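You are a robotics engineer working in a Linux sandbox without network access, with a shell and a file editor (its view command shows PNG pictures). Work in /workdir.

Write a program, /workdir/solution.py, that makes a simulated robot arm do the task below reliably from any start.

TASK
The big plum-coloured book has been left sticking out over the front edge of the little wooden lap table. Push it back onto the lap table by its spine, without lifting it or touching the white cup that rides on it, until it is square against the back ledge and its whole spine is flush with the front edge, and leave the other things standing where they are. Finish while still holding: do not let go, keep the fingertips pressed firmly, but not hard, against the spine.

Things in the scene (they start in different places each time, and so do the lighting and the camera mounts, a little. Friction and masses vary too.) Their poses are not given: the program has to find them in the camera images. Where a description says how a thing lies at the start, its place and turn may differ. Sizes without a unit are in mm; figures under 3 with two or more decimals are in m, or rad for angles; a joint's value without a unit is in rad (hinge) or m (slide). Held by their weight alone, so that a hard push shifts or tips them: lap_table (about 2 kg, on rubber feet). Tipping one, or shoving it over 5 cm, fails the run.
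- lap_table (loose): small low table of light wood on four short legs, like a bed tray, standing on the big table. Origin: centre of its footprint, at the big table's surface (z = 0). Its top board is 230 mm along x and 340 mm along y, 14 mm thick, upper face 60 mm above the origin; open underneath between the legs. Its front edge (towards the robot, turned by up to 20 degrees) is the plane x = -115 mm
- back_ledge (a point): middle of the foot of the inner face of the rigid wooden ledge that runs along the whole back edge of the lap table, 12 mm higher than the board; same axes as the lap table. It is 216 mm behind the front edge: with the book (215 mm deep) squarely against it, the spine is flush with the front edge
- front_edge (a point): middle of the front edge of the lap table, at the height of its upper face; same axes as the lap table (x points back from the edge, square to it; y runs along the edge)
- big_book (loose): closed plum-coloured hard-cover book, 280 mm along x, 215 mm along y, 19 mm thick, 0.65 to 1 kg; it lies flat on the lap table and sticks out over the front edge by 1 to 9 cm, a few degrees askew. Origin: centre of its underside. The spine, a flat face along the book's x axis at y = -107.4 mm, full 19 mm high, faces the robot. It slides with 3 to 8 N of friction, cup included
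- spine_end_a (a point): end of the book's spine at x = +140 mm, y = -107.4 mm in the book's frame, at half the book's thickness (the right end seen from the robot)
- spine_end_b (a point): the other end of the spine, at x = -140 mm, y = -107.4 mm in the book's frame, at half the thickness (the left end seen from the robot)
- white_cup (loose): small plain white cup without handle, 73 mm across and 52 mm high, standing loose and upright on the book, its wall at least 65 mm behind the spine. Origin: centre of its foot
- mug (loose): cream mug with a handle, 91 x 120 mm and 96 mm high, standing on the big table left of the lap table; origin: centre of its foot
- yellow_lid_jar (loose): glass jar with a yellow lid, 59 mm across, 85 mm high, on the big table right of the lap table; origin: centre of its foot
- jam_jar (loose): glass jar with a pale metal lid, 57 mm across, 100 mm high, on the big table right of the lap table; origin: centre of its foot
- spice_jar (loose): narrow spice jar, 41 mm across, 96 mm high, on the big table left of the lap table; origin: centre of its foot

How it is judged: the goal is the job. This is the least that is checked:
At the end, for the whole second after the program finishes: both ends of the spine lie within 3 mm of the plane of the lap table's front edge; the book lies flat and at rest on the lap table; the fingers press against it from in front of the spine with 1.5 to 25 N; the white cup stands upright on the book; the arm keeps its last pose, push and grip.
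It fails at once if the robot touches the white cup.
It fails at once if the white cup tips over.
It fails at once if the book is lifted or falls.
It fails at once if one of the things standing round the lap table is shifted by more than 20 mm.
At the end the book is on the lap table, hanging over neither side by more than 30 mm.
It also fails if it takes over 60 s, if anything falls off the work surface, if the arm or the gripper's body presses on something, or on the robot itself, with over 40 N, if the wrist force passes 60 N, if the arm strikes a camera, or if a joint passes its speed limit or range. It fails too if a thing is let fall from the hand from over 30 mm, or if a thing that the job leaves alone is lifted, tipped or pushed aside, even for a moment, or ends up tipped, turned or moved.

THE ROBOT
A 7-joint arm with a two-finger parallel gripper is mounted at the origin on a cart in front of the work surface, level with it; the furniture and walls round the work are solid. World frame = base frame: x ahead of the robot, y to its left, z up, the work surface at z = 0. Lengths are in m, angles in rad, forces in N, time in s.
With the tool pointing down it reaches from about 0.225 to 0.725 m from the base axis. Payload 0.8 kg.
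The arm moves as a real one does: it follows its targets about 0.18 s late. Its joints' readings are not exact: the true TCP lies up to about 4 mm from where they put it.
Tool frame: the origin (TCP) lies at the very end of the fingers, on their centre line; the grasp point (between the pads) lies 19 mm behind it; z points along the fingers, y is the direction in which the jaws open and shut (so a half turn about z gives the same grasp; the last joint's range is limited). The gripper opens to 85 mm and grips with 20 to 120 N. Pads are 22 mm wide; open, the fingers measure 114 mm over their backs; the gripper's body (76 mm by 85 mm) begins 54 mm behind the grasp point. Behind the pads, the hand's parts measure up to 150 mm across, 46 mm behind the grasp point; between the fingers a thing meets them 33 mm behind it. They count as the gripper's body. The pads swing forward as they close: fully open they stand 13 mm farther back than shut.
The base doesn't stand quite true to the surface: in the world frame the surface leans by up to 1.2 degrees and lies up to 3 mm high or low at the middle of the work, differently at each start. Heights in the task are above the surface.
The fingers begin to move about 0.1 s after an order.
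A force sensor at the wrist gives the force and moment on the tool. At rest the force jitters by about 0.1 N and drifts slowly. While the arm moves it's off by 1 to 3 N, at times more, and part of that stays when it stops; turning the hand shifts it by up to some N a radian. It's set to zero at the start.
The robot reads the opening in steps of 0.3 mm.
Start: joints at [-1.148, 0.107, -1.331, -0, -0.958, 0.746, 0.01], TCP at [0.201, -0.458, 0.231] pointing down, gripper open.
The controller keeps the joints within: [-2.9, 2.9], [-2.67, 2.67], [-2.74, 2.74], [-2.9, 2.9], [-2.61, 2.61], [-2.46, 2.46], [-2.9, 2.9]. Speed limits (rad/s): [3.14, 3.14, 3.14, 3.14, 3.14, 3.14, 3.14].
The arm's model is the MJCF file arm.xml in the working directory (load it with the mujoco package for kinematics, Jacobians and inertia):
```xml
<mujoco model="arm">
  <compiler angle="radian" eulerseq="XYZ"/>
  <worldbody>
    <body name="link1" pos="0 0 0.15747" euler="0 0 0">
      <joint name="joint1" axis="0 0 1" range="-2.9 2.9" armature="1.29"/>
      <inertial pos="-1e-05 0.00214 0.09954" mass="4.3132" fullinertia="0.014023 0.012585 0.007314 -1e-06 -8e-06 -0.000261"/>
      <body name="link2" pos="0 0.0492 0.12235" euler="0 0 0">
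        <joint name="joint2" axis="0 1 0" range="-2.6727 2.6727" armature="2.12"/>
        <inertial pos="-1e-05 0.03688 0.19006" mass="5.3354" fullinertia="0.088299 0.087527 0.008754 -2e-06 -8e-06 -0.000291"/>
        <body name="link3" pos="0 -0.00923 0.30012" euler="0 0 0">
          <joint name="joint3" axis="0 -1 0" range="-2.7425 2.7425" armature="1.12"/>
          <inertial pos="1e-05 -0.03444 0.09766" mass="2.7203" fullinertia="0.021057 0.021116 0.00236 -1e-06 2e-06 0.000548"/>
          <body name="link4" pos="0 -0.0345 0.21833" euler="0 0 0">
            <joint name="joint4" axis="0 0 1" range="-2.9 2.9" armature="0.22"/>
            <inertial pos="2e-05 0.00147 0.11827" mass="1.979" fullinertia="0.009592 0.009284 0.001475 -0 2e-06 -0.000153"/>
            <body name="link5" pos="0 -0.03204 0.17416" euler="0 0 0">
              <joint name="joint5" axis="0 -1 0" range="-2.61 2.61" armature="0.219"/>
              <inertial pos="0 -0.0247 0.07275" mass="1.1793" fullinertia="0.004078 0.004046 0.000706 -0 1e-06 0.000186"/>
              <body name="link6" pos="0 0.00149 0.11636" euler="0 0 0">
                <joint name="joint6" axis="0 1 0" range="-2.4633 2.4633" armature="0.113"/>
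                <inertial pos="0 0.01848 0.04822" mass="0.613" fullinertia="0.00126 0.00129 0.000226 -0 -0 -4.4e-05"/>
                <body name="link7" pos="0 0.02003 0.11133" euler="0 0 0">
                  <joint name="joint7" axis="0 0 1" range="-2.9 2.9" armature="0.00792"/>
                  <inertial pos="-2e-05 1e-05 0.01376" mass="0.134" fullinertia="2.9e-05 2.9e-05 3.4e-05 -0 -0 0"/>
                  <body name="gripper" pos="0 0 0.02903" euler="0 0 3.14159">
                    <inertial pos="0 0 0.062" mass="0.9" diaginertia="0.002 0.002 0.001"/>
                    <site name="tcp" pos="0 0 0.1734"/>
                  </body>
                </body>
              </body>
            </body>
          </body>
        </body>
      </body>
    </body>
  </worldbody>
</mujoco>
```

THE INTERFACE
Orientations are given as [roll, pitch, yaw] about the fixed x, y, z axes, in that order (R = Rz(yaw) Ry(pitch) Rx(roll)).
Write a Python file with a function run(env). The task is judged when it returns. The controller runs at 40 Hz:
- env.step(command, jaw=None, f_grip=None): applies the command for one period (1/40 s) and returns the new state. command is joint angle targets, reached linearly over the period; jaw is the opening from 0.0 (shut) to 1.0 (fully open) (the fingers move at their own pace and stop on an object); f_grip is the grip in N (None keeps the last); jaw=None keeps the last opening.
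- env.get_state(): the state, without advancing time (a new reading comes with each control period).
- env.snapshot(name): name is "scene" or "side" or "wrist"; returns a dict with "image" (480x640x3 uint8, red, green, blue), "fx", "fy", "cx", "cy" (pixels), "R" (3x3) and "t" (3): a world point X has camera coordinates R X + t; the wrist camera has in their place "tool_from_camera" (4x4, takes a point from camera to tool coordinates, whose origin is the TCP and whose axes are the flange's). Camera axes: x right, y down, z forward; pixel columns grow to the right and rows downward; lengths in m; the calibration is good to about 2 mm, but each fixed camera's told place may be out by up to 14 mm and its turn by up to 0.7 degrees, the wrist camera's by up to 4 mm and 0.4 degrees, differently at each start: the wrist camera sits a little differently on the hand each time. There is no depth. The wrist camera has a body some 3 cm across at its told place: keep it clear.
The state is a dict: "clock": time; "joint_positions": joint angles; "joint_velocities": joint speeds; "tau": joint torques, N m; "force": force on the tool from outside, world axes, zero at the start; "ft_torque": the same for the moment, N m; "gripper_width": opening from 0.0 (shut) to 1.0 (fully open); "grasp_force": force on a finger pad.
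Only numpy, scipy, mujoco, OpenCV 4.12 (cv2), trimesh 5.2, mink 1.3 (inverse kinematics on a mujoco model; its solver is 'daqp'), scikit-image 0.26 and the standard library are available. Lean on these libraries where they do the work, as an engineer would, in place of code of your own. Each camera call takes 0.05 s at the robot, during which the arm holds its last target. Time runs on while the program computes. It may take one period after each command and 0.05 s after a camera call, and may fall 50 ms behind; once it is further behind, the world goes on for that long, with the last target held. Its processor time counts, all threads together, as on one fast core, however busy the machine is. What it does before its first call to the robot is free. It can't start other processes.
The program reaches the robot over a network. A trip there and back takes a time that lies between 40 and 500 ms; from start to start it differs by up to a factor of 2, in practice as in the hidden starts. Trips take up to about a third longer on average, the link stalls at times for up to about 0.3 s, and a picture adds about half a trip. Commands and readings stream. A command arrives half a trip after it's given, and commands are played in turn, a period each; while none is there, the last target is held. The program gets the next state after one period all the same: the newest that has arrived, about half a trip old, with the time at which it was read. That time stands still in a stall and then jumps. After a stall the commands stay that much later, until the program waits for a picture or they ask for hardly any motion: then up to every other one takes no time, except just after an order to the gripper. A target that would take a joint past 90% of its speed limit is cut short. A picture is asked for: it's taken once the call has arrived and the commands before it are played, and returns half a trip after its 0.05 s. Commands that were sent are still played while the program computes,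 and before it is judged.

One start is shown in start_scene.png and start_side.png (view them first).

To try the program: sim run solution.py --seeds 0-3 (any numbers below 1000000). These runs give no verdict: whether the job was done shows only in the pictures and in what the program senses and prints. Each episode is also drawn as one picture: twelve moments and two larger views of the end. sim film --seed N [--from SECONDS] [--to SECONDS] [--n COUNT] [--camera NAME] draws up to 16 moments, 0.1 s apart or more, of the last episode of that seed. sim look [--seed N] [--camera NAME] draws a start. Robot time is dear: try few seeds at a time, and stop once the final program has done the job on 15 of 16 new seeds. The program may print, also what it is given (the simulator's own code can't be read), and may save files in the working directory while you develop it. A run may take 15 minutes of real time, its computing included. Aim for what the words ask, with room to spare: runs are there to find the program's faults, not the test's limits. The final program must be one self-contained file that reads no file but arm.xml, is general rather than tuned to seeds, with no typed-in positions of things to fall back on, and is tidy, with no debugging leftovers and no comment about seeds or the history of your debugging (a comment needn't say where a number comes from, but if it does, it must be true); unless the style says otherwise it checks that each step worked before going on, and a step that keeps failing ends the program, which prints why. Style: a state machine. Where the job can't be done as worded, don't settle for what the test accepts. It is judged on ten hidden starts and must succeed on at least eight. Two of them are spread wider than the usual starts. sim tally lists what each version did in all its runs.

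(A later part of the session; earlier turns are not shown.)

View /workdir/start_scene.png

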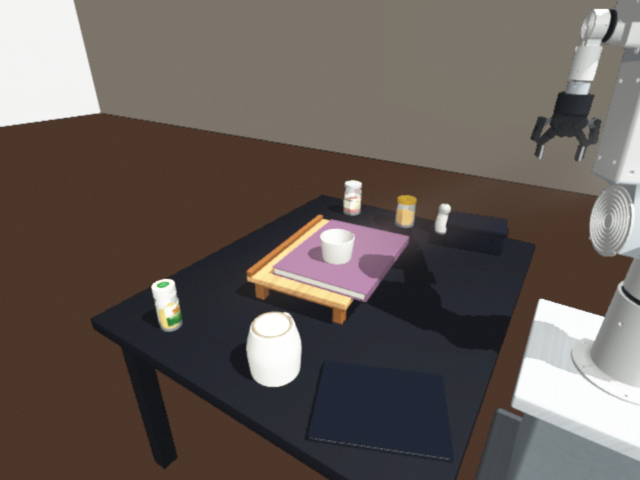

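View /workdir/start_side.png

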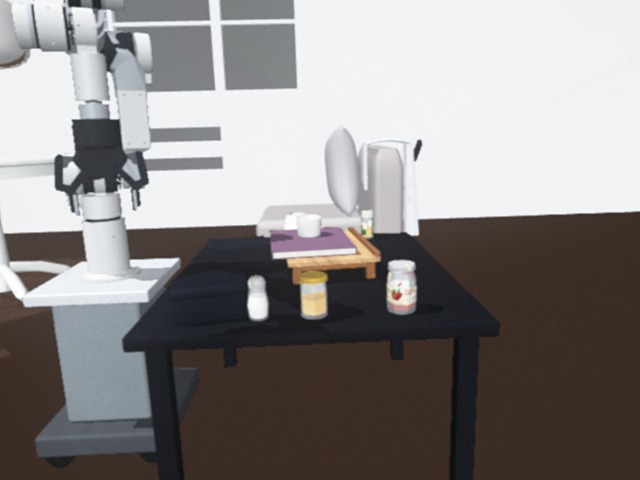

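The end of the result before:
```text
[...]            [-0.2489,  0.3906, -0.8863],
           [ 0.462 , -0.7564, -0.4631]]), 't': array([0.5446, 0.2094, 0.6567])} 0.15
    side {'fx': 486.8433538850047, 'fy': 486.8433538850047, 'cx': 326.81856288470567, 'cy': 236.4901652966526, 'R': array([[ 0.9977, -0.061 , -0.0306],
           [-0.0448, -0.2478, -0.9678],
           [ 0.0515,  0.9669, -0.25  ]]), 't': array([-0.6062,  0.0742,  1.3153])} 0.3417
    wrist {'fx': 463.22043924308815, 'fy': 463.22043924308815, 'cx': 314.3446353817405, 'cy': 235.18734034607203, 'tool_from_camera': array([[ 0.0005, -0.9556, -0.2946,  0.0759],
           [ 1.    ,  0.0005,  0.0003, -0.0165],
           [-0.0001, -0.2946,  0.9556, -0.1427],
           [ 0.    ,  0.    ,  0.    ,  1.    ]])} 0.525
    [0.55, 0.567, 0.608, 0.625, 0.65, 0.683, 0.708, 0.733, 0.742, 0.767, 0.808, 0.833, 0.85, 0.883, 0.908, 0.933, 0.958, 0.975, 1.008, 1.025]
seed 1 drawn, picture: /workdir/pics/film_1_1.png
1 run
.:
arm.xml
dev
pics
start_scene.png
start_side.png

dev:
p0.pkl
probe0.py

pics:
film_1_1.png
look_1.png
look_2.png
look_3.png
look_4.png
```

```bash
cd /workdir; cat > dev/a.py <<'E'
import numpy as np, pickle, cv2
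np.set_printoptions(precision=3,suppress=True)
d=pickle.load(open("dev/p0.pkl","rb")); c=d["scene"]
def bp(u,v,z):
    r=c["R"].T@np.array([(u-c["cx"])/c["fx"],(v-c["cy"])/c["fy"],1]); o=-c["R"].T@c["t"]
    return o+r*(z-o[2])/r[2]
print(-c["R"].T@c["t"], -d["side"]["R"].T@d["side"]["t"])
for p in [(298,257),(392,268),(403,215),(322,208)]: print(bp(*p,.079))
for p in [(92,323),(540,243),(320,197),(470,452),(465,372),(340,365),(453,243),(512,247)]: print(bp(*p,0))
h=cv2.cvtColor(c["image"],cv2.COLOR_RGB2HSV)
for p in [(340,240),(290,250),(285,230),(366,215)]: print(c["image"][p[1],p[0]],h[p[1],p[0]])
cv2.imwrite("dev/v.png",cv2.resize(c["image"][150:330,230:470,::-1],None,fx=4,fy=4,interpolation=cv2.INTER_NEAREST))
E
python dev/a.py
```

View /workdir/dev/v.png

```text
[0.212 0.701 0.485] [ 0.54  -1.29   0.382]
[0.623 0.13  0.079]
[0.442 0.067 0.079]
[ 0.52  -0.189  0.079]
[ 0.718 -0.116  0.079]
[0.888 0.431 0.   ]
[ 0.203 -0.386  0.   ]
[ 0.872 -0.351 -0.   ]
[0.218 0.318 0.   ]
[0.259 0.18  0.   ]
[0.439 0.275 0.   ]
[ 0.399 -0.261  0.   ]
[ 0.263 -0.321  0.   ]
[225 169 200] [163  63 225]
[255 253 197] [ 29  58 255]
[197 120  62] [ 13 175 197]
[235 233 220] [ 26  16 235]
```

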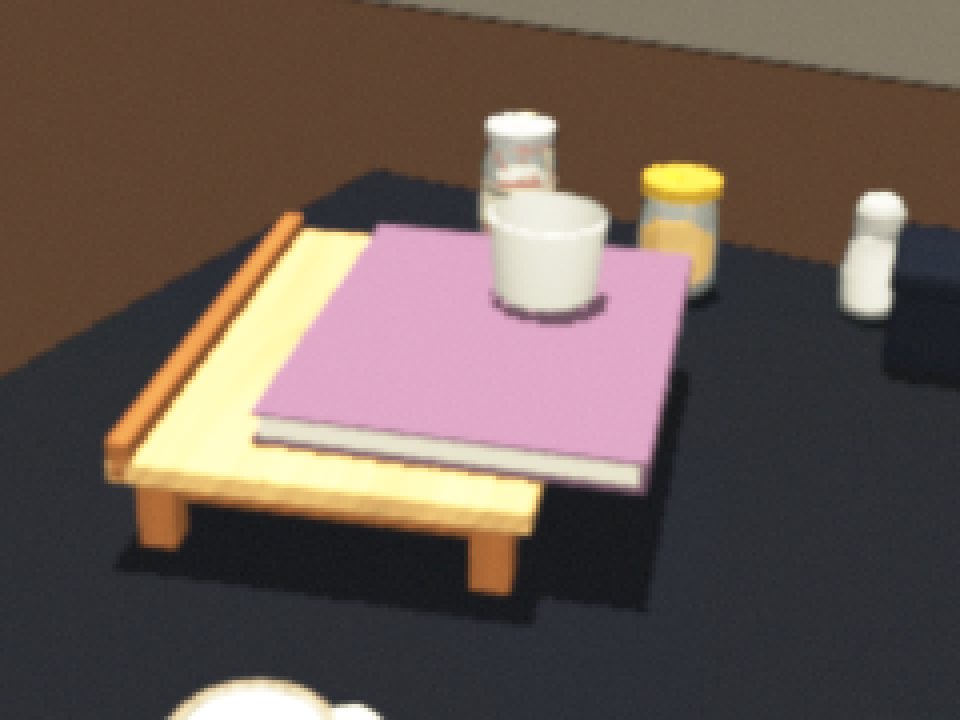

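```bash
cd /workdir; cat > dev/probe1.py <<'E'
import numpy as np, pickle, cv2, mujoco, mink, time, glob
from scipy.spatial.transform import Rotation as Rot
model=mujoco.MjModel.from_xml_path("arm.xml"); cfg=mink.Configuration(model)
task=mink.FrameTask("tcp","site",1.0,0.3,lm_damping=1e-3); post=mink.PostureTask(model,1e-3)
def fk(q):
    cfg.update(q); return cfg.get_transform_frame_to_world("tcp","site").as_matrix()
def ik(T,q,n=40):
    cfg.update(q); task.set_target(mink.SE3.from_matrix(T))
    for i in range(n):
        post.set_target(cfg.q)
        cfg.integrate_inplace(mink.solve_ik(cfg,[task,post],1.0,"daqp",1e-6),1.0)
    return cfg.q.copy()
def pose(p,yaw,tilt):
    T=np.eye(4); T[:3,:3]=Rot.from_euler("ZYX",[yaw,-tilt,np.pi]).as_matrix(); T[:3,3]=p; return T
def run(env):
    np.set_printoptions(precision=4,suppress=True)
    log=[]; shots=[]
    q=np.array(env.get_state()["joint_positions"])
    c=env.snapshot("scene"); shots.append((c,q)); shots.append((env.snapshot("side"),q))
    h=cv2.cvtColor(c["image"],cv2.COLOR_RGB2HSV)
    m=cv2.inRange(h,(145,35,60),(175,160,255)); m=cv2.morphologyEx(m,cv2.MORPH_OPEN,np.ones((3,3)))
    n,l,st,_=cv2.connectedComponentsWithStats(m); v,u=np.nonzero(l==1+np.argmax(st[1:,4]))
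    r=np.c_[(u-c["cx"])/c["fx"],(v-c["cy"])/c["fy"],np.ones(len(u))]@c["R"]; o=-c["R"].T@c["t"]
    P=o+r*((.079-o[2])/r[:,2])[:,None]
    ctr,sz,a=cv2.minAreaRect(P[:,:2].astype(np.float32)); yaw=(np.radians(a)+np.pi/4)%(np.pi/2)-np.pi/4
    print(ctr,sz,yaw); d=np.array([np.cos(yaw),np.sin(yaw),0]); sp=np.r_[ctr,0]-.1075*d
    def go(q1,T):
        nonlocal q
        N=int(T*40)
        for i in range(1,N+31):
            s=min(1,i/N); s=s**3*(10-15*s+6*s*s); qc=q+(q1-q)*s
            log.append((qc,env.step(qc)))
        q=q1; w=env.snapshot("wrist"); s=env.step(q); shots.append((w,s["joint_positions"]))
        print(q, s["joint_positions"]-q, fk(s["joint_positions"])[:3,3]-fk(q)[:3,3], s["force"], s["ft_torque"])
    qn=np.array([0,0,-1.3,0,-0.9,0.6,0])
    for off,z,tilt,T in [(.02,.38,.45,2.5),(.03,.25,.35,1.5),(-.03,.15,.52,1.5),(-.035,.055,.52,1.5)]:
        qn=ik(pose(sp+off*d+[0,0,z],yaw,tilt),qn); go(qn,T)
    shots.append((env.snapshot("scene"),q)); shots.append((env.snapshot("side"),q))
    pickle.dump((shots,log),open("dev/p1_%d.pkl"%len(glob.glob("dev/p1_*")),"wb"))
E
sim run dev/probe1.py --seeds 1-2; cat > dev/b.py <<'E'
import pickle,cv2,numpy as np
for k in range(2):
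    s,l=pickle.load(open(f"dev/p1_{k}.pkl","rb")); im=[x[0]["image"] for x in s[2:]]
    cv2.imwrite(f"dev/v{k}.png",np.vstack([np.hstack(im[:3]),np.hstack(im[3:])])[:,:,::-1])
E
python dev/b.py
```

```text
seed 1: ran (13.02 s)
  peaks (forces smoothed over 0.04 s; joint_speed as a share of its limit): {'wrist_N': 0.65, 'joint_speed': 0.19}
  printed:
    (0.5832375884056091, -0.039893120527267456) (0.21218164265155792, 0.27554309368133545) 0.3085549424505303
    [-0.3388 -0.2399 -1.4018  0.2656 -1.0072  0.6033 -0.5869] [-0.      0.     -0.0001 -0.     -0.0001  0.     -0.    ] [-0.0001  0.     -0.0001] [-0.396   2.8533  0.6885] [-0.09    0.2937  0.0621]
    [-0.2631 -0.1683 -1.6001  0.1889 -0.9587  0.456  -0.5733] [-0.     -0.      0.      0.      0.0001 -0.      0.    ] [ 0.0001 -0.      0.    ] [-0.1745  2.817   0.7881] [-0.057   0.2267  0.0503]
    [-0.5039 -0.4148 -2.0747  0.4082 -0.9606  0.1794 -0.9203] [ 0.  0.  0. -0.  0. -0. -0.] [ 0. -0.  0.] [-0.4589  2.8425  1.1017] [-0.1098  0.3293  0.0498]
    [-0.5246 -0.298  -2.2221  0.4845 -0.8464  0.0636 -1.0748] [ 0. -0.  0.  0.  0. -0. -0.] [ 0. -0.  0.] [-0.2139  2.7221  1.0257] [-0.1076  0.344   0.0429]
seed 2: ran (12.89 s)
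  peaks (forces smoothed over 0.04 s; joint_speed as a share of its limit): {'wrist_N': 0.98, 'joint_speed': 0.42}
  printed:
    (0.5509602427482605, 0.11775275319814682) (0.2789364457130432, 0.22610758244991302) -0.4297347308720745
    [ 0.6518 -0.1625 -1.3528 -0.3985 -1.029   0.6869  0.976 ] [-0.     -0.0003  0.0001  0.     -0.0004  0.      0.    ] [-0.0001 -0.0001  0.0001] [-0.0148  0.5399  0.1566] [ 0.1588  0.2898 -0.0045]
    [ 0.5459 -0.1216 -1.5694 -0.2888 -0.9821  0.5132  0.9687] [ 0.     -0.      0.     -0.      0.0001 -0.      0.    ] [0. 0. 0.] [-0.0017  0.6095  0.1193] [0.1263 0.2415 0.0033]
    [ 0.8399 -0.2389 -1.9663 -0.5172 -0.9798  0.3063  1.3856] [-0.      0.      0.     -0.      0.0002 -0.      0.    ] [0.0001 0.0001 0.    ] [-0.0082  0.6399  0.1026] [0.1761 0.3378 0.007 ]
    [ 0.854  -0.1129 -2.096  -0.5729 -0.8757  0.1982  1.5412] [ 0.     -0.      0.     -0.0001  0.     -0.      0.    ] [0. 0. 0.] [0.0079 0.7479 0.2559] [0.1889 0.3458 0.0001]
seed 1 drawn, picture: /workdir/pics/film_3_1.png
seed 2 drawn, picture: /workdir/pics/film_3_2.png
2 run
```

View /workdir/dev/v0.png

View /workdir/dev/v1.png

View /workdir/pics/film_3_2.png

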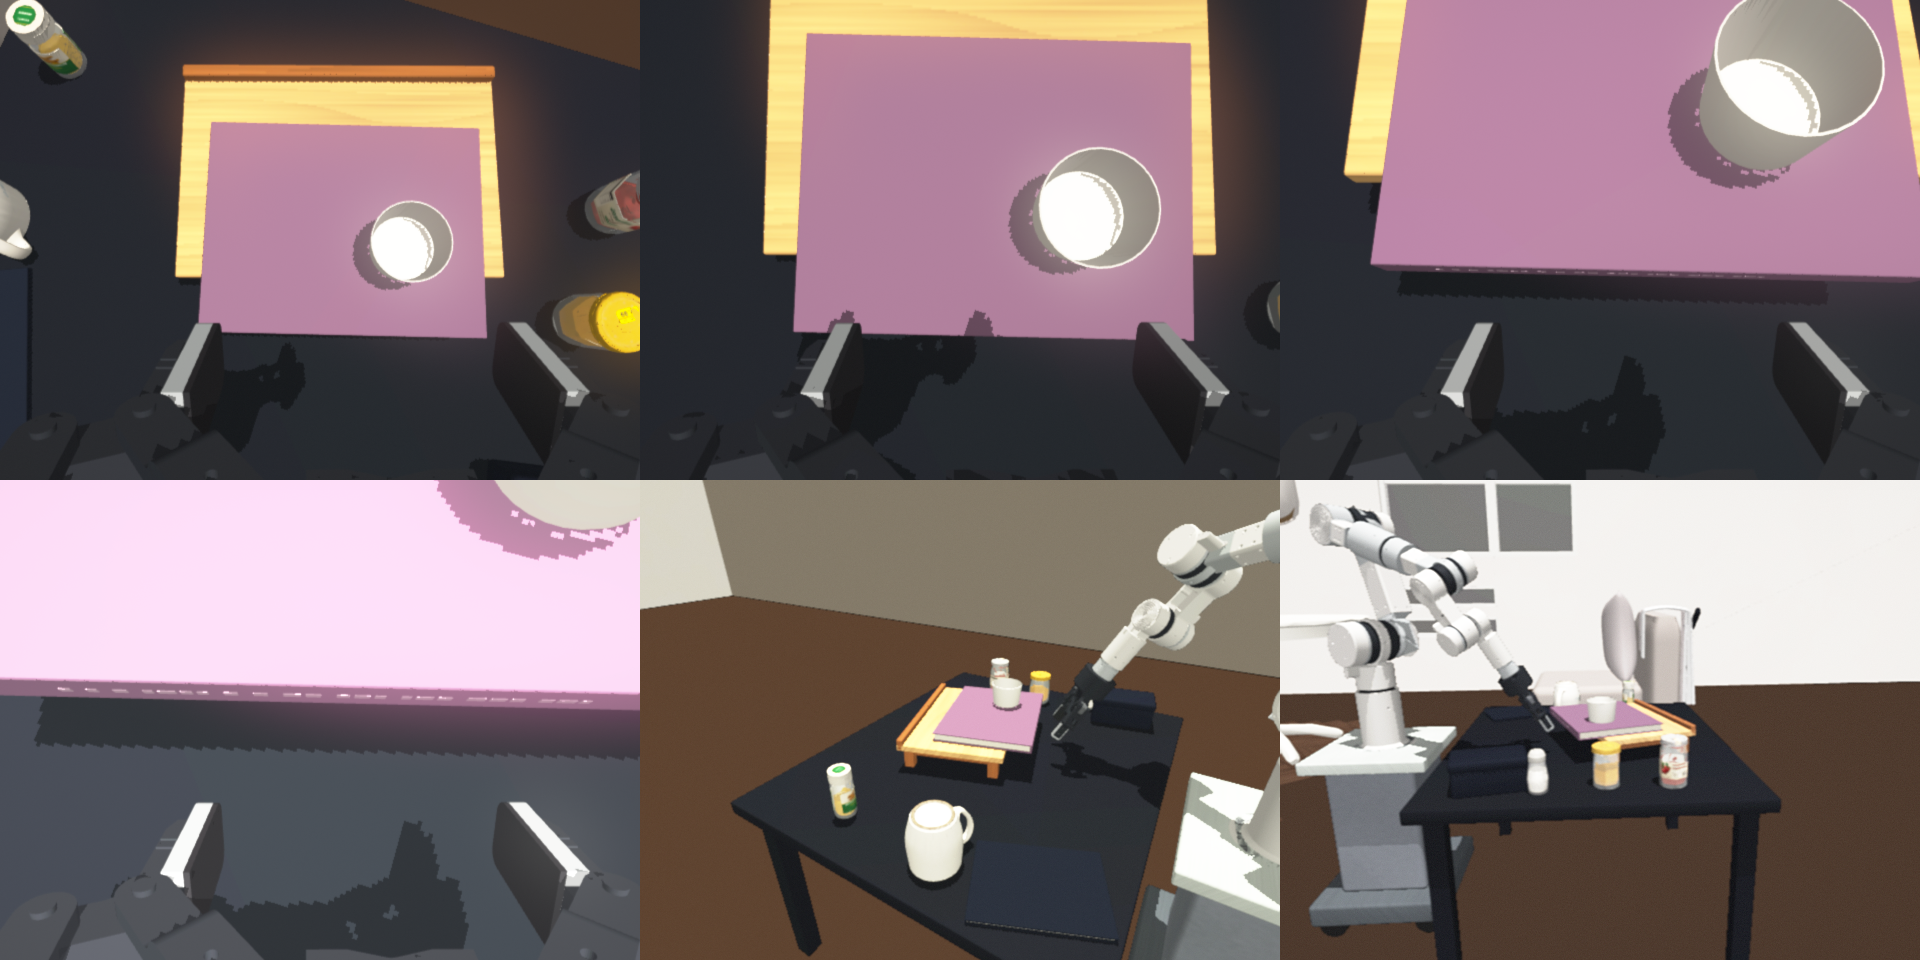

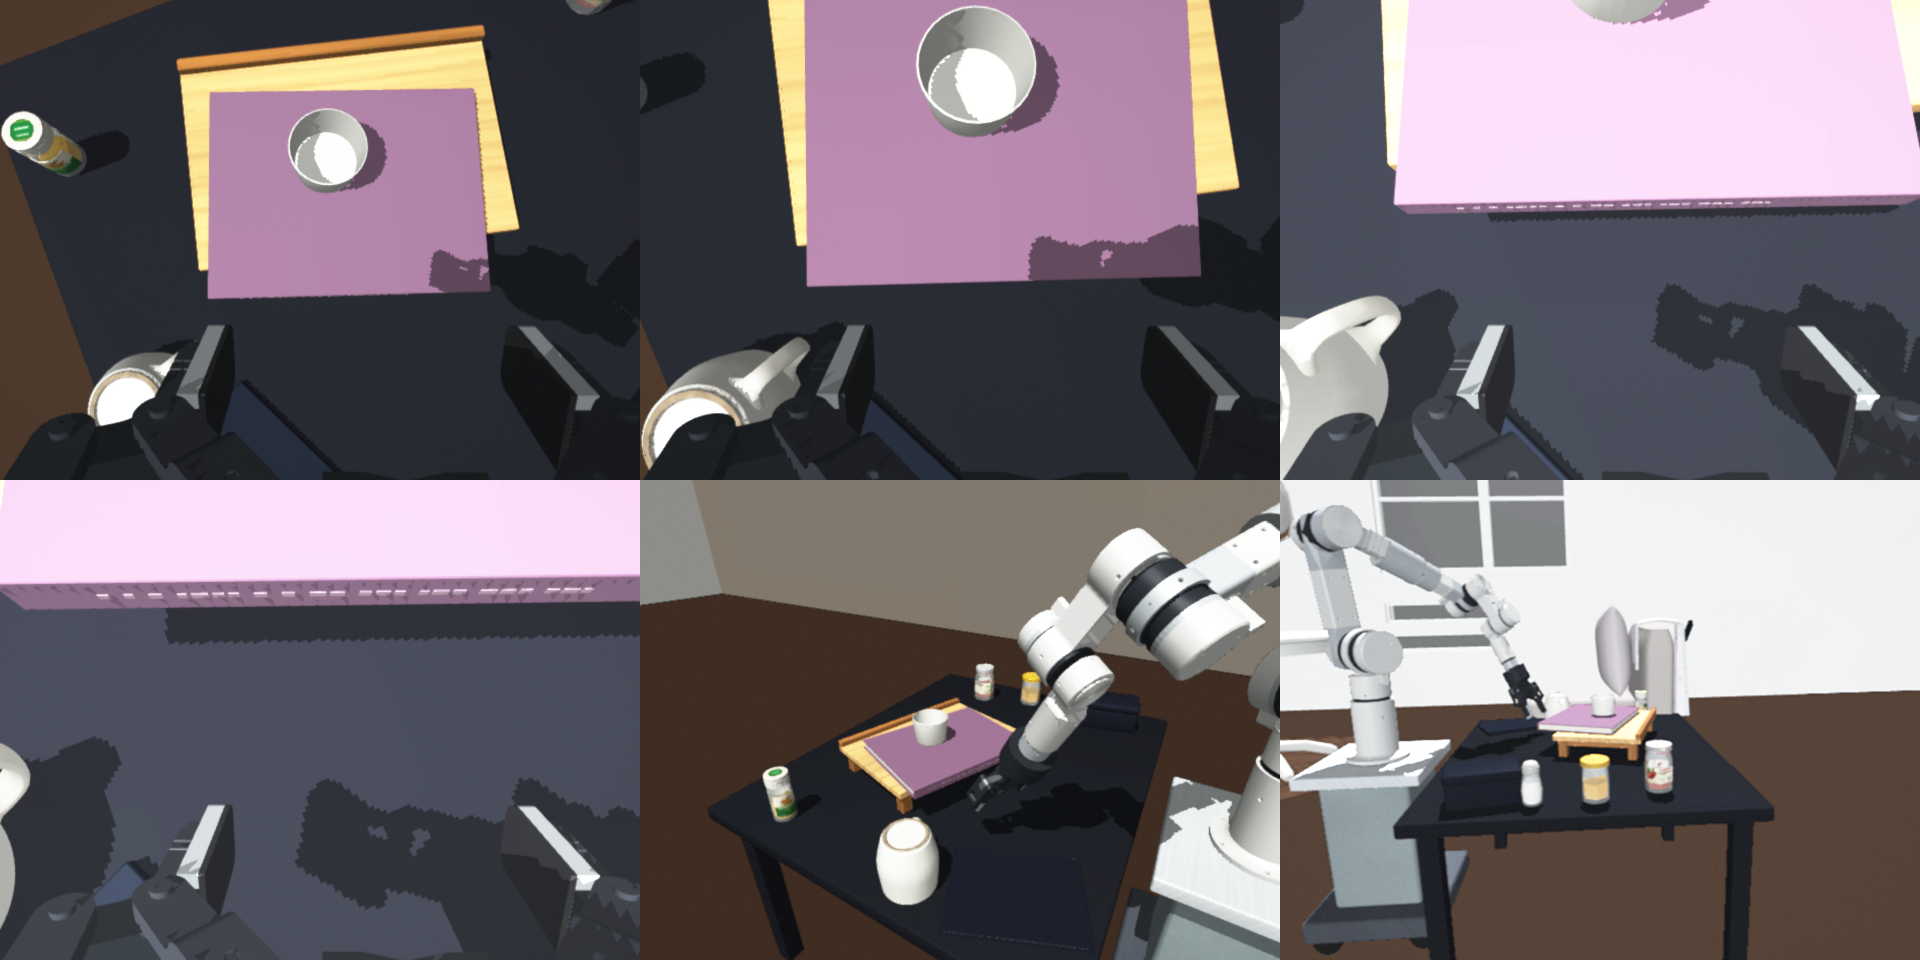

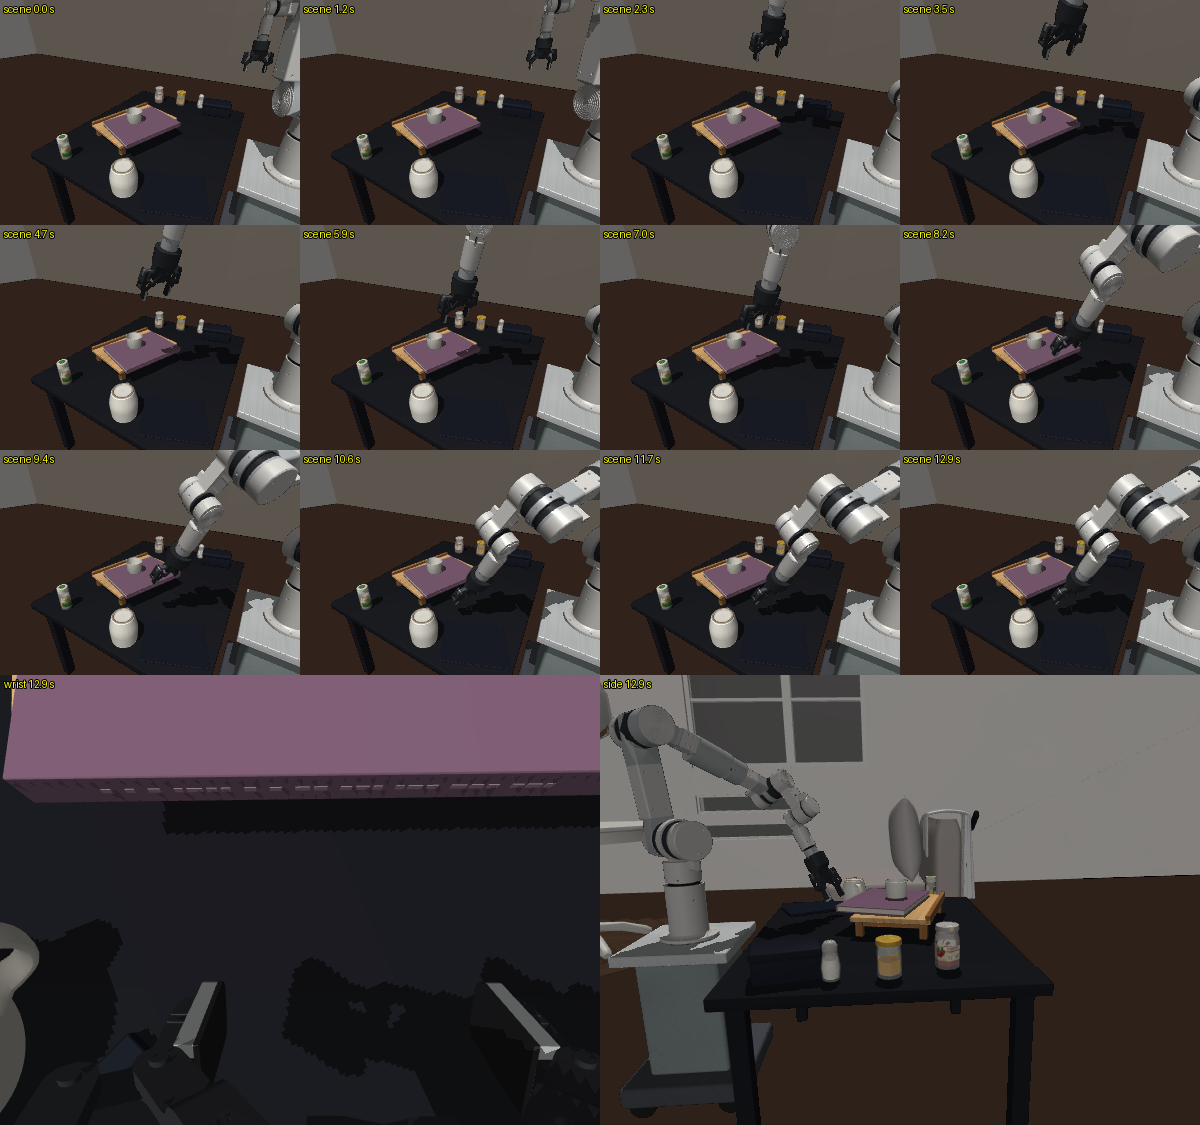

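```bash
cd /workdir; cat > dev/c.py <<'E'
import pickle,cv2,numpy as np
np.set_printoptions(precision=2,suppress=True,linewidth=200)
s,l=pickle.load(open(f"dev/p1_0.pkl","rb"))
im=s[2][0]["image"]
cv2.imwrite("dev/v.png",np.hstack([cv2.resize(im[55:135,170:250,::-1],None,fx=8,fy=8,interpolation=0),cv2.resize(im[260:340,440:520,::-1],None,fx=8,fy=8,interpolation=0)]))
print(im[200,200:212].T, im[200,175:186].T, im[60:88,300].T,sep="\n")
for k in range(2):
  s,l=pickle.load(open(f"dev/p1_{k}.pkl","rb"))
  for qc,st in l[::12]: print(round(st["clock"],2),st["force"],st["ft_torque"],np.abs(st["joint_velocities"]).max().round(2))
E
python dev/c.py; python -c "import matplotlib"
```

View /workdir/dev/v.png

```text
[[253 253 253 253 253 249 198 185 188 186 187 187]
 [229 229 229 229 228 218 147 134 136 135 135 135]
 [140 140 140 139 140 138 140 160 163 163 163 163]]
[[ 50  50  58 113 219 252 253 253 253 253 253]
 [ 45  46  51  90 170 225 229 229 228 228 228]
 [ 50  50  52  66 105 137 140 141 141 140 141]]
[[ 82  83  84  87 110 167 213 216 212 204 202 210 219 220 210 189 153 126 123 124 137 211 251 253 254 253 253 253]
 [ 59  60  61  62  74 105 131 133 130 126 125 129 135 135 129 115  94  79  77  78  91 155 221 231 231 229 228 229]
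 [ 53  53  54  54  56  63  69  68  68  65  65  68  70  70  68  62  52  47  45  46  54  91 133 142 141 140 139 140]]
0.35 [-0.03  0.18  0.16] [ 0.   -0.02  0.01] 0.0
0.66 [ 0.26  0.09 -0.39] [-0.    0.    0.01] 0.01
0.97 [ 0.26  0.14 -0.4 ] [-0.01  0.03 -0.01] 0.15
1.27 [0.2  0.74 0.21] [-0.01  0.06 -0.01] 0.35
1.56 [-0.26  0.75  0.28] [0.   0.07 0.  ] 0.53
1.86 [0.49 2.24 4.17] [0.01 0.15 0.02] 0.59
2.16 [ 2.04  3.43 -0.21] [0.02 0.19 0.03] 0.55
2.47 [0.36 2.26 0.87] [-0.02  0.26  0.05] 0.37
2.76 [-0.76  2.73  2.29] [-0.06  0.26  0.06] 0.15
3.07 [-0.46  2.77  0.85] [-0.07  0.29  0.05] 0.01
3.37 [-0.45  2.74  0.86] [-0.08  0.29  0.06] 0.0
3.89 [-0.21  2.8   0.73] [-0.09  0.29  0.05] 0.0
4.2 [-0.42  2.6   0.96] [-0.08  0.29  0.04] 0.02
4.49 [-0.41  3.51  1.73] [-0.09  0.29  0.04] 0.15
4.8 [-0.26  2.64  1.47] [-0.08  0.26  0.05] 0.24
5.1 [-0.04  3.3   0.48] [-0.07  0.24  0.05] 0.19
5.39 [-0.49  2.74  0.01] [-0.06  0.23  0.06] 0.06
5.7 [-0.18  2.83  0.71] [-0.06  0.22  0.05] 0.0
5.99 [-0.44  2.8   0.79] [-0.06  0.22  0.04] 0.0
6.52 [-0.34  2.81  0.85] [-0.07  0.22  0.04] 0.0
6.83 [-0.01  3.22  0.45] [-0.06  0.21  0.05] 0.18
7.13 [-0.51  4.02  1.81] [-0.08  0.23  0.04] 0.5
7.42 [-0.39  2.67  0.94] [-0.1   0.28  0.05] 0.56
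7.72 [-0.37  2.39  1.03] [-0.11  0.35  0.05] 0.31
8.03 [-0.52  2.83  0.95] [-0.1   0.34  0.04] 0.03
8.32 [-0.48  2.83  1.12] [-0.1   0.34  0.05] 0.0
8.87 [-0.56  2.73  1.19] [-0.1   0.33  0.04] 0.0
9.16 [-0.43  2.64  1.35] [-0.11  0.31  0.04] 0.02
9.46 [-0.75  3.27  0.73] [-0.11  0.33  0.06] 0.11
9.77 [-0.32  2.72  1.84] [-0.11  0.32  0.05] 0.18
10.06 [0.19 3.09 1.29] [-0.11  0.34  0.05] 0.15
10.36 [-0.13  2.62  1.06] [-0.11  0.34  0.05] 0.05
10.67 [-0.44  2.87  1.06] [-0.11  0.33  0.04] 0.0
10.96 [-0.22  2.94  1.12] [-0.12  0.33  0.05] 0.0
0.33 [-0.03  0.09 -0.83] [ 0.02 -0.   -0.01] 0.01
0.63 [-0.25  0.31 -0.77] [-0.01  0.02 -0.  ] 0.02
0.93 [-0.86 -0.9  -0.15] [-0.01  0.02 -0.  ] 0.35
1.23 [-1.12 -1.78 -0.06] [ 0.01 -0.    0.  ] 0.82
1.53 [ 1.06  0.53 -3.02] [ 0.06 -0.03  0.01] 1.2
1.83 [ 2.19  0.24 -1.09] [ 0.17 -0.01  0.  ] 1.33
2.13 [ 0.62  1.91 -0.73] [0.25 0.1  0.01] 1.18
2.43 [-0.87  1.49  0.62] [0.24 0.22 0.02] 0.79
2.73 [ 0.52  1.84 -1.15] [0.2  0.29 0.01] 0.31
3.03 [0.02 0.57 0.05] [0.16 0.3  0.01] 0.02
3.33 [0.1  0.39 0.26] [ 0.16  0.31 -0.  ] 0.0
3.86 [0.12 0.38 0.23] [0.16 0.3  0.01] 0.0
4.15 [-0.29  0.63  0.37] [ 0.15  0.29 -0.01] 0.03
4.46 [-0.6   1.36  0.62] [ 0.15  0.29 -0.01] 0.17
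4.76 [0.62 0.96 0.67] [ 0.15  0.27 -0.  ] 0.26
5.06 [-0.29  0.44 -0.64] [0.14 0.24 0.  ] 0.2
5.36 [-0.07  0.89 -0.37] [ 0.13  0.24 -0.01] 0.06
5.66 [-0.06  0.7   0.04] [0.13 0.24 0.  ] 0.0
5.96 [-0.13  0.73  0.2 ] [ 0.14  0.23 -0.01] 0.0
6.47 [0.01 0.75 0.28] [ 0.12  0.23 -0.  ] 0.0
6.78 [ 0.55  0.94 -0.05] [ 0.12  0.22 -0.01] 0.19
7.08 [0.5  0.83 0.03] [0.14 0.24 0.01] 0.44
7.38 [-0.58  1.    0.68] [ 0.16  0.3  -0.  ] 0.48
7.67 [0.21 0.41 0.14] [ 0.18  0.34 -0.01] 0.26
7.97 [-0.22  0.57  0.29] [0.19 0.34 0.01] 0.03
8.28 [-0.11  0.58  0.22] [ 0.17  0.34 -0.01] 0.0
8.8 [-0.08  0.62  0.13] [ 0.18  0.34 -0.  ] 0.0
9.1 [-0.07  0.67  0.23] [ 0.18  0.34 -0.01] 0.02
9.4 [0.01 1.   0.86] [0.17 0.33 0.01] 0.12
9.62 [-0.32  0.27 -0.28] [0.18 0.34 0.01] 0.18
10.0 [-0.53  1.38  1.43] [0.2  0.31 0.01] 0.14
10.3 [ 0.33  0.38 -0.48] [0.17 0.36 0.01] 0.07
10.59 [-0.15  0.63  0.17] [ 0.18  0.34 -0.  ] 0.01
10.9 [-0.    0.66  0.23] [ 0.18  0.34 -0.01] 0.0
Traceback (most recent call last):
  File "<string>", line 1, in <module>
    import matplotlib
ModuleNotFoundError: No module named 'matplotlib'
```

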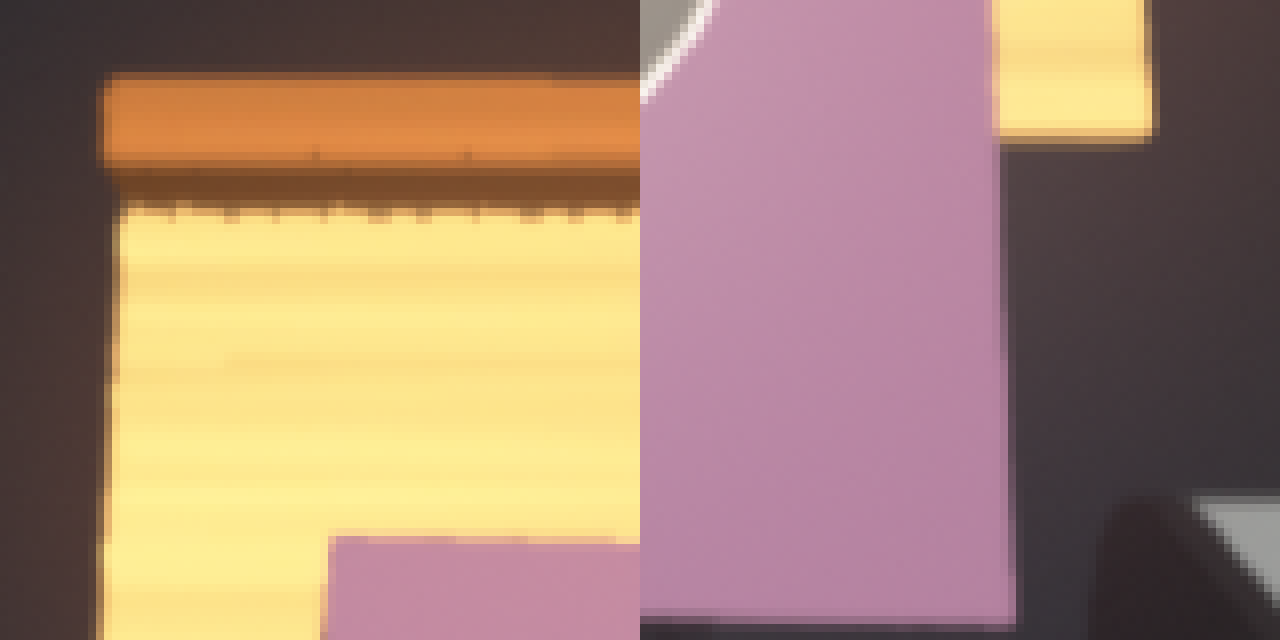

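```bash
cd /workdir; cat > dev/head.py <<'E'
"""Push the plum book home on the lap table and keep the fingertips pressed on its spine.

A state machine: FIND -> SURVEY -> APPROACH -> TOUCH -> PUSH -> SEAT -> VERIFY.

The book and the lap table are located by fitting their outlines to the pictures. The two tips of
the open gripper then push the spine, so that the book turns and travels with the hand. The last
millimetres and the final pressure are governed by the wrist force.
"""
from collections import deque
from dataclasses import dataclass, replace

import cv2
import mink
import mujoco
import numpy as np
from scipy.optimize import least_squares
from scipy.spatial.transform import Rotation

# Both bodies get a frame on the work surface under their centre: x back, y left, z up.
BOOK_DEPTH, BOOK_WIDTH = 0.215, 0.280
TABLE_DEPTH, TABLE_WIDTH = 0.230, 0.340
BOARD_BOTTOM, BOARD_TOP, LEDGE_TOP, BOOK_TOP = 0.046, 0.060, 0.072, 0.079
LEDGE_BEHIND_EDGE = 0.216

PLUM = ((140, 18, 60), (174, 170, 255))      # HSV ranges
WOOD = ((8, 28, 100), (33, 220, 255))


class StepFailed(Exception):
    """A step did not work; the message says why."""


def frame(x=0.0, y=0.0, z=0.0, roll=0.0, pitch=0.0, yaw=0.0):
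    T = np.eye(4)
    T[:3, :3] = Rotation.from_euler("xyz", [roll, pitch, yaw]).as_matrix()
    T[:3, 3] = x, y, z
    return T


def transform(T, points):
    return np.asarray(points) @ T[:3, :3].T + T[:3, 3]


def planar(T):
    """x, y and yaw of a frame."""
    return np.array([T[0, 3], T[1, 3], np.arctan2(T[1, 0], T[0, 0])])


# ---------------------------------------------------------------------------------------- vision

@dataclass
class Layout:
    """The surface (height, roll, pitch) and, on it, the book and the lap table (x, y, yaw)."""
    surface: np.ndarray
    book: np.ndarray
    table: np.ndarray

    def place(self, pose):
        """World frame of a planar pose on the surface."""
        height, roll, pitch = self.surface
        return frame(z=height, roll=roll, pitch=pitch) @ frame(pose[0], pose[1], yaw=pose[2])

    def book_on_table(self):
        return np.linalg.inv(self.place(self.table)) @ self.place(self.book)

    def overhang(self):
        """How far the left and the right end of the spine stick out over the front edge."""
        ends = [[-BOOK_DEPTH / 2, side * BOOK_WIDTH / 2, 0] for side in (1, -1)]
        return -TABLE_DEPTH / 2 - transform(self.book_on_table(), ends)[:, 0]


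class View:
    """One picture with its camera pose and colour masks."""

    def __init__(self, shot, camera_from_world):
        self.K = np.array([[shot["fx"], 0, shot["cx"]], [0, shot["fy"], shot["cy"]], [0, 0, 1]])
        self.camera_from_world = camera_from_world
        self.image = shot["image"].astype(np.float32)
        hsv = cv2.cvtColor(cv2.blur(shot["image"], (3, 3)), cv2.COLOR_RGB2HSV)
        self.masks = {"book": np.float32(cv2.inRange(hsv, *PLUM) > 0),
                      "table": np.float32(cv2.inRange(hsv, *WOOD) > 0)}

    def project(self, body, points):
        rays = transform(self.camera_from_world @ body, points) @ self.K.T
        return rays[:, :2] / rays[:, 2:]

    def best_rectangle(self, score, height, size, centre, reach, yaws, cell=0.003):
        """The level rectangle near `centre` that covers most `score`: its pose and mean score."""
        half = int((reach + max(size) / 2) / cell)
        box = tuple(int(s / cell / 2) * 2 + 1 for s in size)
        margin = half - int(reach / cell)
        cell_to_plane = np.array([[cell, 0, -half * cell], [0, cell, -half * cell],
                                  [0, 0, 0], [0, 0, 1]])
        best, best_pose = -np.inf, None
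        for yaw in yaws:
            plane = frame(centre[0], centre[1], height, yaw=yaw)
            homography = self.K @ (self.camera_from_world @ plane)[:3] @ cell_to_plane
            plan = cv2.warpPerspective(score, homography, (2 * half + 1,) * 2,
                                       flags=cv2.WARP_INVERSE_MAP | cv2.INTER_LINEAR)
            cover = cv2.blur(plan, box)[margin:-margin, margin:-margin]
            _, value, _, at = cv2.minMaxLoc(cover)
            if value > best:
                point = plane @ cell_to_plane @ [at[0] + margin, at[1] + margin, 1]
                best, best_pose = value, np.array([point[0], point[1], yaw])
        return best_pose, best

    def outline(self, name, body):
        """Model edges (start, end) that bound the body's colour, anticlockwise from above."""
        eye = np.linalg.inv(self.camera_from_world @ body)[:3, 3]
        if name == "book":
            x, y = BOOK_DEPTH / 2, BOOK_WIDTH / 2
            heights = [BOARD_TOP if eye[0] < -x else BOOK_TOP, BOOK_TOP, BOOK_TOP, BOOK_TOP]
        else:
            x, y = TABLE_DEPTH / 2, TABLE_WIDTH / 2
            heights = [BOARD_BOTTOM if facing else BOARD_TOP
                       for facing in (eye[0] < -x, eye[1] < -y, False, eye[1] > y)]
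            heights[2] = LEDGE_TOP
        corners = [(-x, y), (-x, -y), (x, -y), (x, y), (-x, y)]
        return [((*corners[i], z), (*corners[i + 1], z)) for i, z in enumerate(heights)]

    def match_edges(self, name, body, radius):
        """Model points, the image edge points found near them, and the edges' image normals."""
        offsets = np.arange(-radius - 3, radius + 3.1, 0.5)
        found = []
        for start, end in self.outline(name, body):
            points = np.linspace(start, end, 60)[1:-1]
            pixels = self.project(body, points)
            along = (pixels[-1] - pixels[0]) / np.linalg.norm(pixels[-1] - pixels[0])
            outward = np.array([-along[1], along[0]])
            grid = np.float32(pixels[:, None] + offsets[:, None] * outward)
            colours = cv2.remap(self.image, grid, None, cv2.INTER_LINEAR)
            inside = cv2.remap(self.masks[name], grid, None, cv2.INTER_NEAREST) > 0
            slope = np.linalg.norm(np.gradient(colours, axis=1), axis=2)
            strength = slope[:, 6:-6] * inside[:, :-12]
            peak = strength.argmax(axis=1)[:, None] + 6 + np.arange(-3, 4)
            weight = np.take_along_axis(slope, peak, axis=1) + 1e-6
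            shift = (weight * offsets[peak]).sum(axis=1) / weight.sum(axis=1)
            in_picture = ((grid >= 0) & (grid <= np.array(self.image.shape[1::-1]) - 1)).all((1, 2))
            good = in_picture & (strength.max(axis=1) > 8)
            found.append((points[good], (pixels + shift[:, None] * outward)[good],
                          np.tile(outward, (good.sum(), 1))))
        return [np.concatenate(column) for column in zip(*found)]


def find_book(view, centre, reach):
    pose, score = view.best_rectangle(2 * view.masks["book"] - 1, BOOK_TOP, (BOOK_DEPTH, BOOK_WIDTH),
                                      centre, reach, np.radians(np.arange(-44, 45, 2)))
    if score < 0.3:
        raise StepFailed("no plum book in the picture")
    return pose


def find_table(view, book):
    score = np.where(view.masks["book"] > 0, 0, 2 * view.masks["table"] - 1).astype(np.float32)
    pose, score = view.best_rectangle(score, BOARD_TOP, (TABLE_DEPTH, TABLE_WIDTH), book, 0.13,
                                      book[2] + np.radians(np.arange(-16, 17)))
    if score < 0.08:
        raise StepFailed("no lap table under the book in the picture")
    return pose


def fit_layout(views, layout, radii=(10, 5, 3)):
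    """Refine a layout until its outlines lie on the pictures' edges."""
    for radius in radii:
        matches = [(view, name, *view.match_edges(name, layout.place(getattr(layout, name)), radius))
                   for view in views for name in ("book", "table")]

        def misfit(vector):
            trial = Layout(*vector.reshape(3, 3))
            bodies = {"book": trial.place(trial.book), "table": trial.place(trial.table)}
            return np.concatenate([((view.project(bodies[name], points) - pixels) * normals).sum(1)
                                   for view, name, points, pixels, normals in matches])

        fit = least_squares(misfit, np.r_[layout.surface, layout.book, layout.table],
                            loss="cauchy", f_scale=radius / 5, x_scale=1e-3, max_nfev=15)
        layout = Layout(*fit.x.reshape(3, 3))
    return layout, fit.fun, matches
E
cat > dev/t.py <<'E'
import sys,pickle,time; sys.path.insert(0,"dev")
from head import *
import probe1
np.set_printoptions(precision=2,suppress=True,linewidth=200)
def fixed(s):
    T=np.eye(4);T[:3,:3]=s["R"];T[:3,3]=s["t"];return View(s,T)
def show(L,r): print(" surf",(L.place(L.book)[2,3]*1e3).round(2),np.degrees(L.surface[1:]),"book",L.book[:2]*1e3,np.degrees(L.book[2]).round(2),"tab",L.table[:2]*1e3,np.degrees(L.table[2]).round(2),"over",L.overhang()*1e3,"n",len(r),"med",np.median(abs(r)).round(2),(abs(r)<1).mean().round(2))
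for k in range(2):
    s,l=pickle.load(open(f"dev/p1_{k}.pkl","rb"))
    t=time.time();sc=fixed(s[0][0]); b=find_book(sc,(.55,0),.3); print(b,time.time()-t)
    V=[View(w,np.linalg.inv(probe1.fk(q)@w["tool_from_camera"])) for w,q in s[2:6]]
    b=find_book(V[0],b,.06); tb=find_table(V[0],b); print(b,tb,time.time()-t)
    L,r,m=fit_layout(V[:1],Layout(np.zeros(3),b,tb)); show(L,r); print(time.time()-t)
    for sel in ([1],[2],[0,1],[0,1,2],[0,1,2,3]):
        L2,r,m=fit_layout([V[i] for i in sel],L); print(sel,end=""); show(L2,r)
    for v,n,p,px,nn in m:
        for x in px: cv2.circle(v.image,tuple(np.round(x).astype(int)),1,(0,255,0) if n=="book" else (0,0,255),-1)
    for i in (0,6):
        sc=fixed(s[i][0]); b=find_book(sc,(.55,0),.3); tb=find_table(sc,b)
        L2,r,m=fit_layout([sc],Layout(np.zeros(3),b,tb),(5,3,2)); print("scene",end="");show(L2,r)
        for v,n,p,px,nn in m:
            for x in px: cv2.circle(v.image,tuple(np.round(x).astype(int)),0,(0,255,0) if n=="book" else (0,0,255),-1)
        V.append(sc)
    im=[v.image for v in V]
    cv2.imwrite(f"dev/v{k}.png",np.vstack([np.hstack(im[:3]),np.hstack(im[3:])])[:,:,::-1])
E
OMP_NUM_THREADS=1 python dev/t.py
```

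View /workdir/dev/v1.png

```text
[ 0.58 -0.04  0.31] 0.0669252872467041
[ 0.59 -0.05  0.28] [ 0.65 -0.03  0.31] 0.11860370635986328
 surf 2.42 [0.01 1.16] book [584.16 -52.56] 16.41 tab [644.64 -30.09] 17.62 over [53.95 59.9 ] n 408 med 0.14 0.97
0.16965317726135254
[1] surf 2.61 [0.07 1.16] book [584.59 -53.06] 16.4 tab [645.88 -30.54] 17.66 over [54.64 60.76] n 326 med 0.25 0.98
[2] surf 2.43 [0.21 1.02] book [587.78 -53.15] 16.4 tab [650.83 -30.64] 17.7 over [56.2  62.56] n 156 med 0.06 0.99
[0, 1] surf 2.46 [-0.23  1.02] book [584.48 -53.  ] 16.37 tab [644.67 -30.39] 17.5 over [53.92 59.44] n 736 med 0.26 0.95
[0, 1, 2] surf 1.59 [-1.52  0.59] book [584.63 -53.83] 16.31 tab [645.73 -29.91] 17.6 over [54.79 61.1 ] n 893 med 0.35 0.87
[0, 1, 2, 3] surf 1.78 [-0.93  0.73] book [584.67 -53.62] 16.24 tab [645.25 -30.19] 17.5 over [54.2  60.39] n 940 med 0.38 0.88
scene surf -14.15 [-0.36  0.36] book [596.55 -62.65] 16.93 tab [656.52 -36.24] 17.63 over [55.94 59.35] n 354 med 0.12 0.89
scene surf -14.15 [-0.31  0.53] book [596.35 -62.37] 16.88 tab [658.01 -40.33] 17.75 over [55.8  60.07] n 351 med 0.16 0.88
[ 0.55  0.12 -0.42] 0.05168509483337402
[ 0.58  0.09 -0.42] [ 0.63  0.06 -0.31] 0.09615707397460938
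 surf 1.19 [ 1.23 -0.29] book [578.38  89.29] -23.12 tab [626.24  65.37] -17.0 over [29.74 59.55] n 412 med 0.14 0.88
0.13822674751281738
[1] surf 4.08 [ 3.33 -1.35] book [578.62  89.59] -23.26 tab [627.75  63.37] -17.07 over [31.42 61.64] n 257 med 0.1 1.0
[2] surf 0.44 [ 1.22 -0.3 ] book [582.56  86.24] -23.06 tab [631.05  62.7 ] -16.94 over [30.21 60.04] n 131 med 0.11 0.99
[0, 1] surf 1.67 [ 1.03 -0.33] book [577.89  88.57] -23.17 tab [625.81  65.1 ] -17.03 over [29.6  59.55] n 671 med 0.21 0.89
[0, 1, 2] surf 0.77 [ 0.71 -0.66] book [578.28  88.24] -23.19 tab [626.14  64.68] -16.94 over [29.27 59.76] n 809 med 0.44 0.89
[0, 1, 2, 3] surf 0.88 [ 0.84 -0.7 ] book [578.27  88.27] -23.19 tab [626.05  64.67] -16.91 over [29.13 59.75] n 856 med 0.41 0.86
scene surf -14.11 [1.21 0.06] book [575.4  95.8] -22.93 tab [624.41  69.7 ] -16.66 over [30.99 61.59] n 369 med 0.09 0.88
scene surf -13.75 [ 1.25 -0.01] book [575.27  96.3 ] -22.98 tab [623.68  70.23] -16.61 over [30.14 61.22] n 336 med 0.1 0.86
[ WARN:0@1.271] global loadsave.cpp:1063 imwrite_ Unsupported depth image for selected encoder is fallbacked to CV_8U.
```

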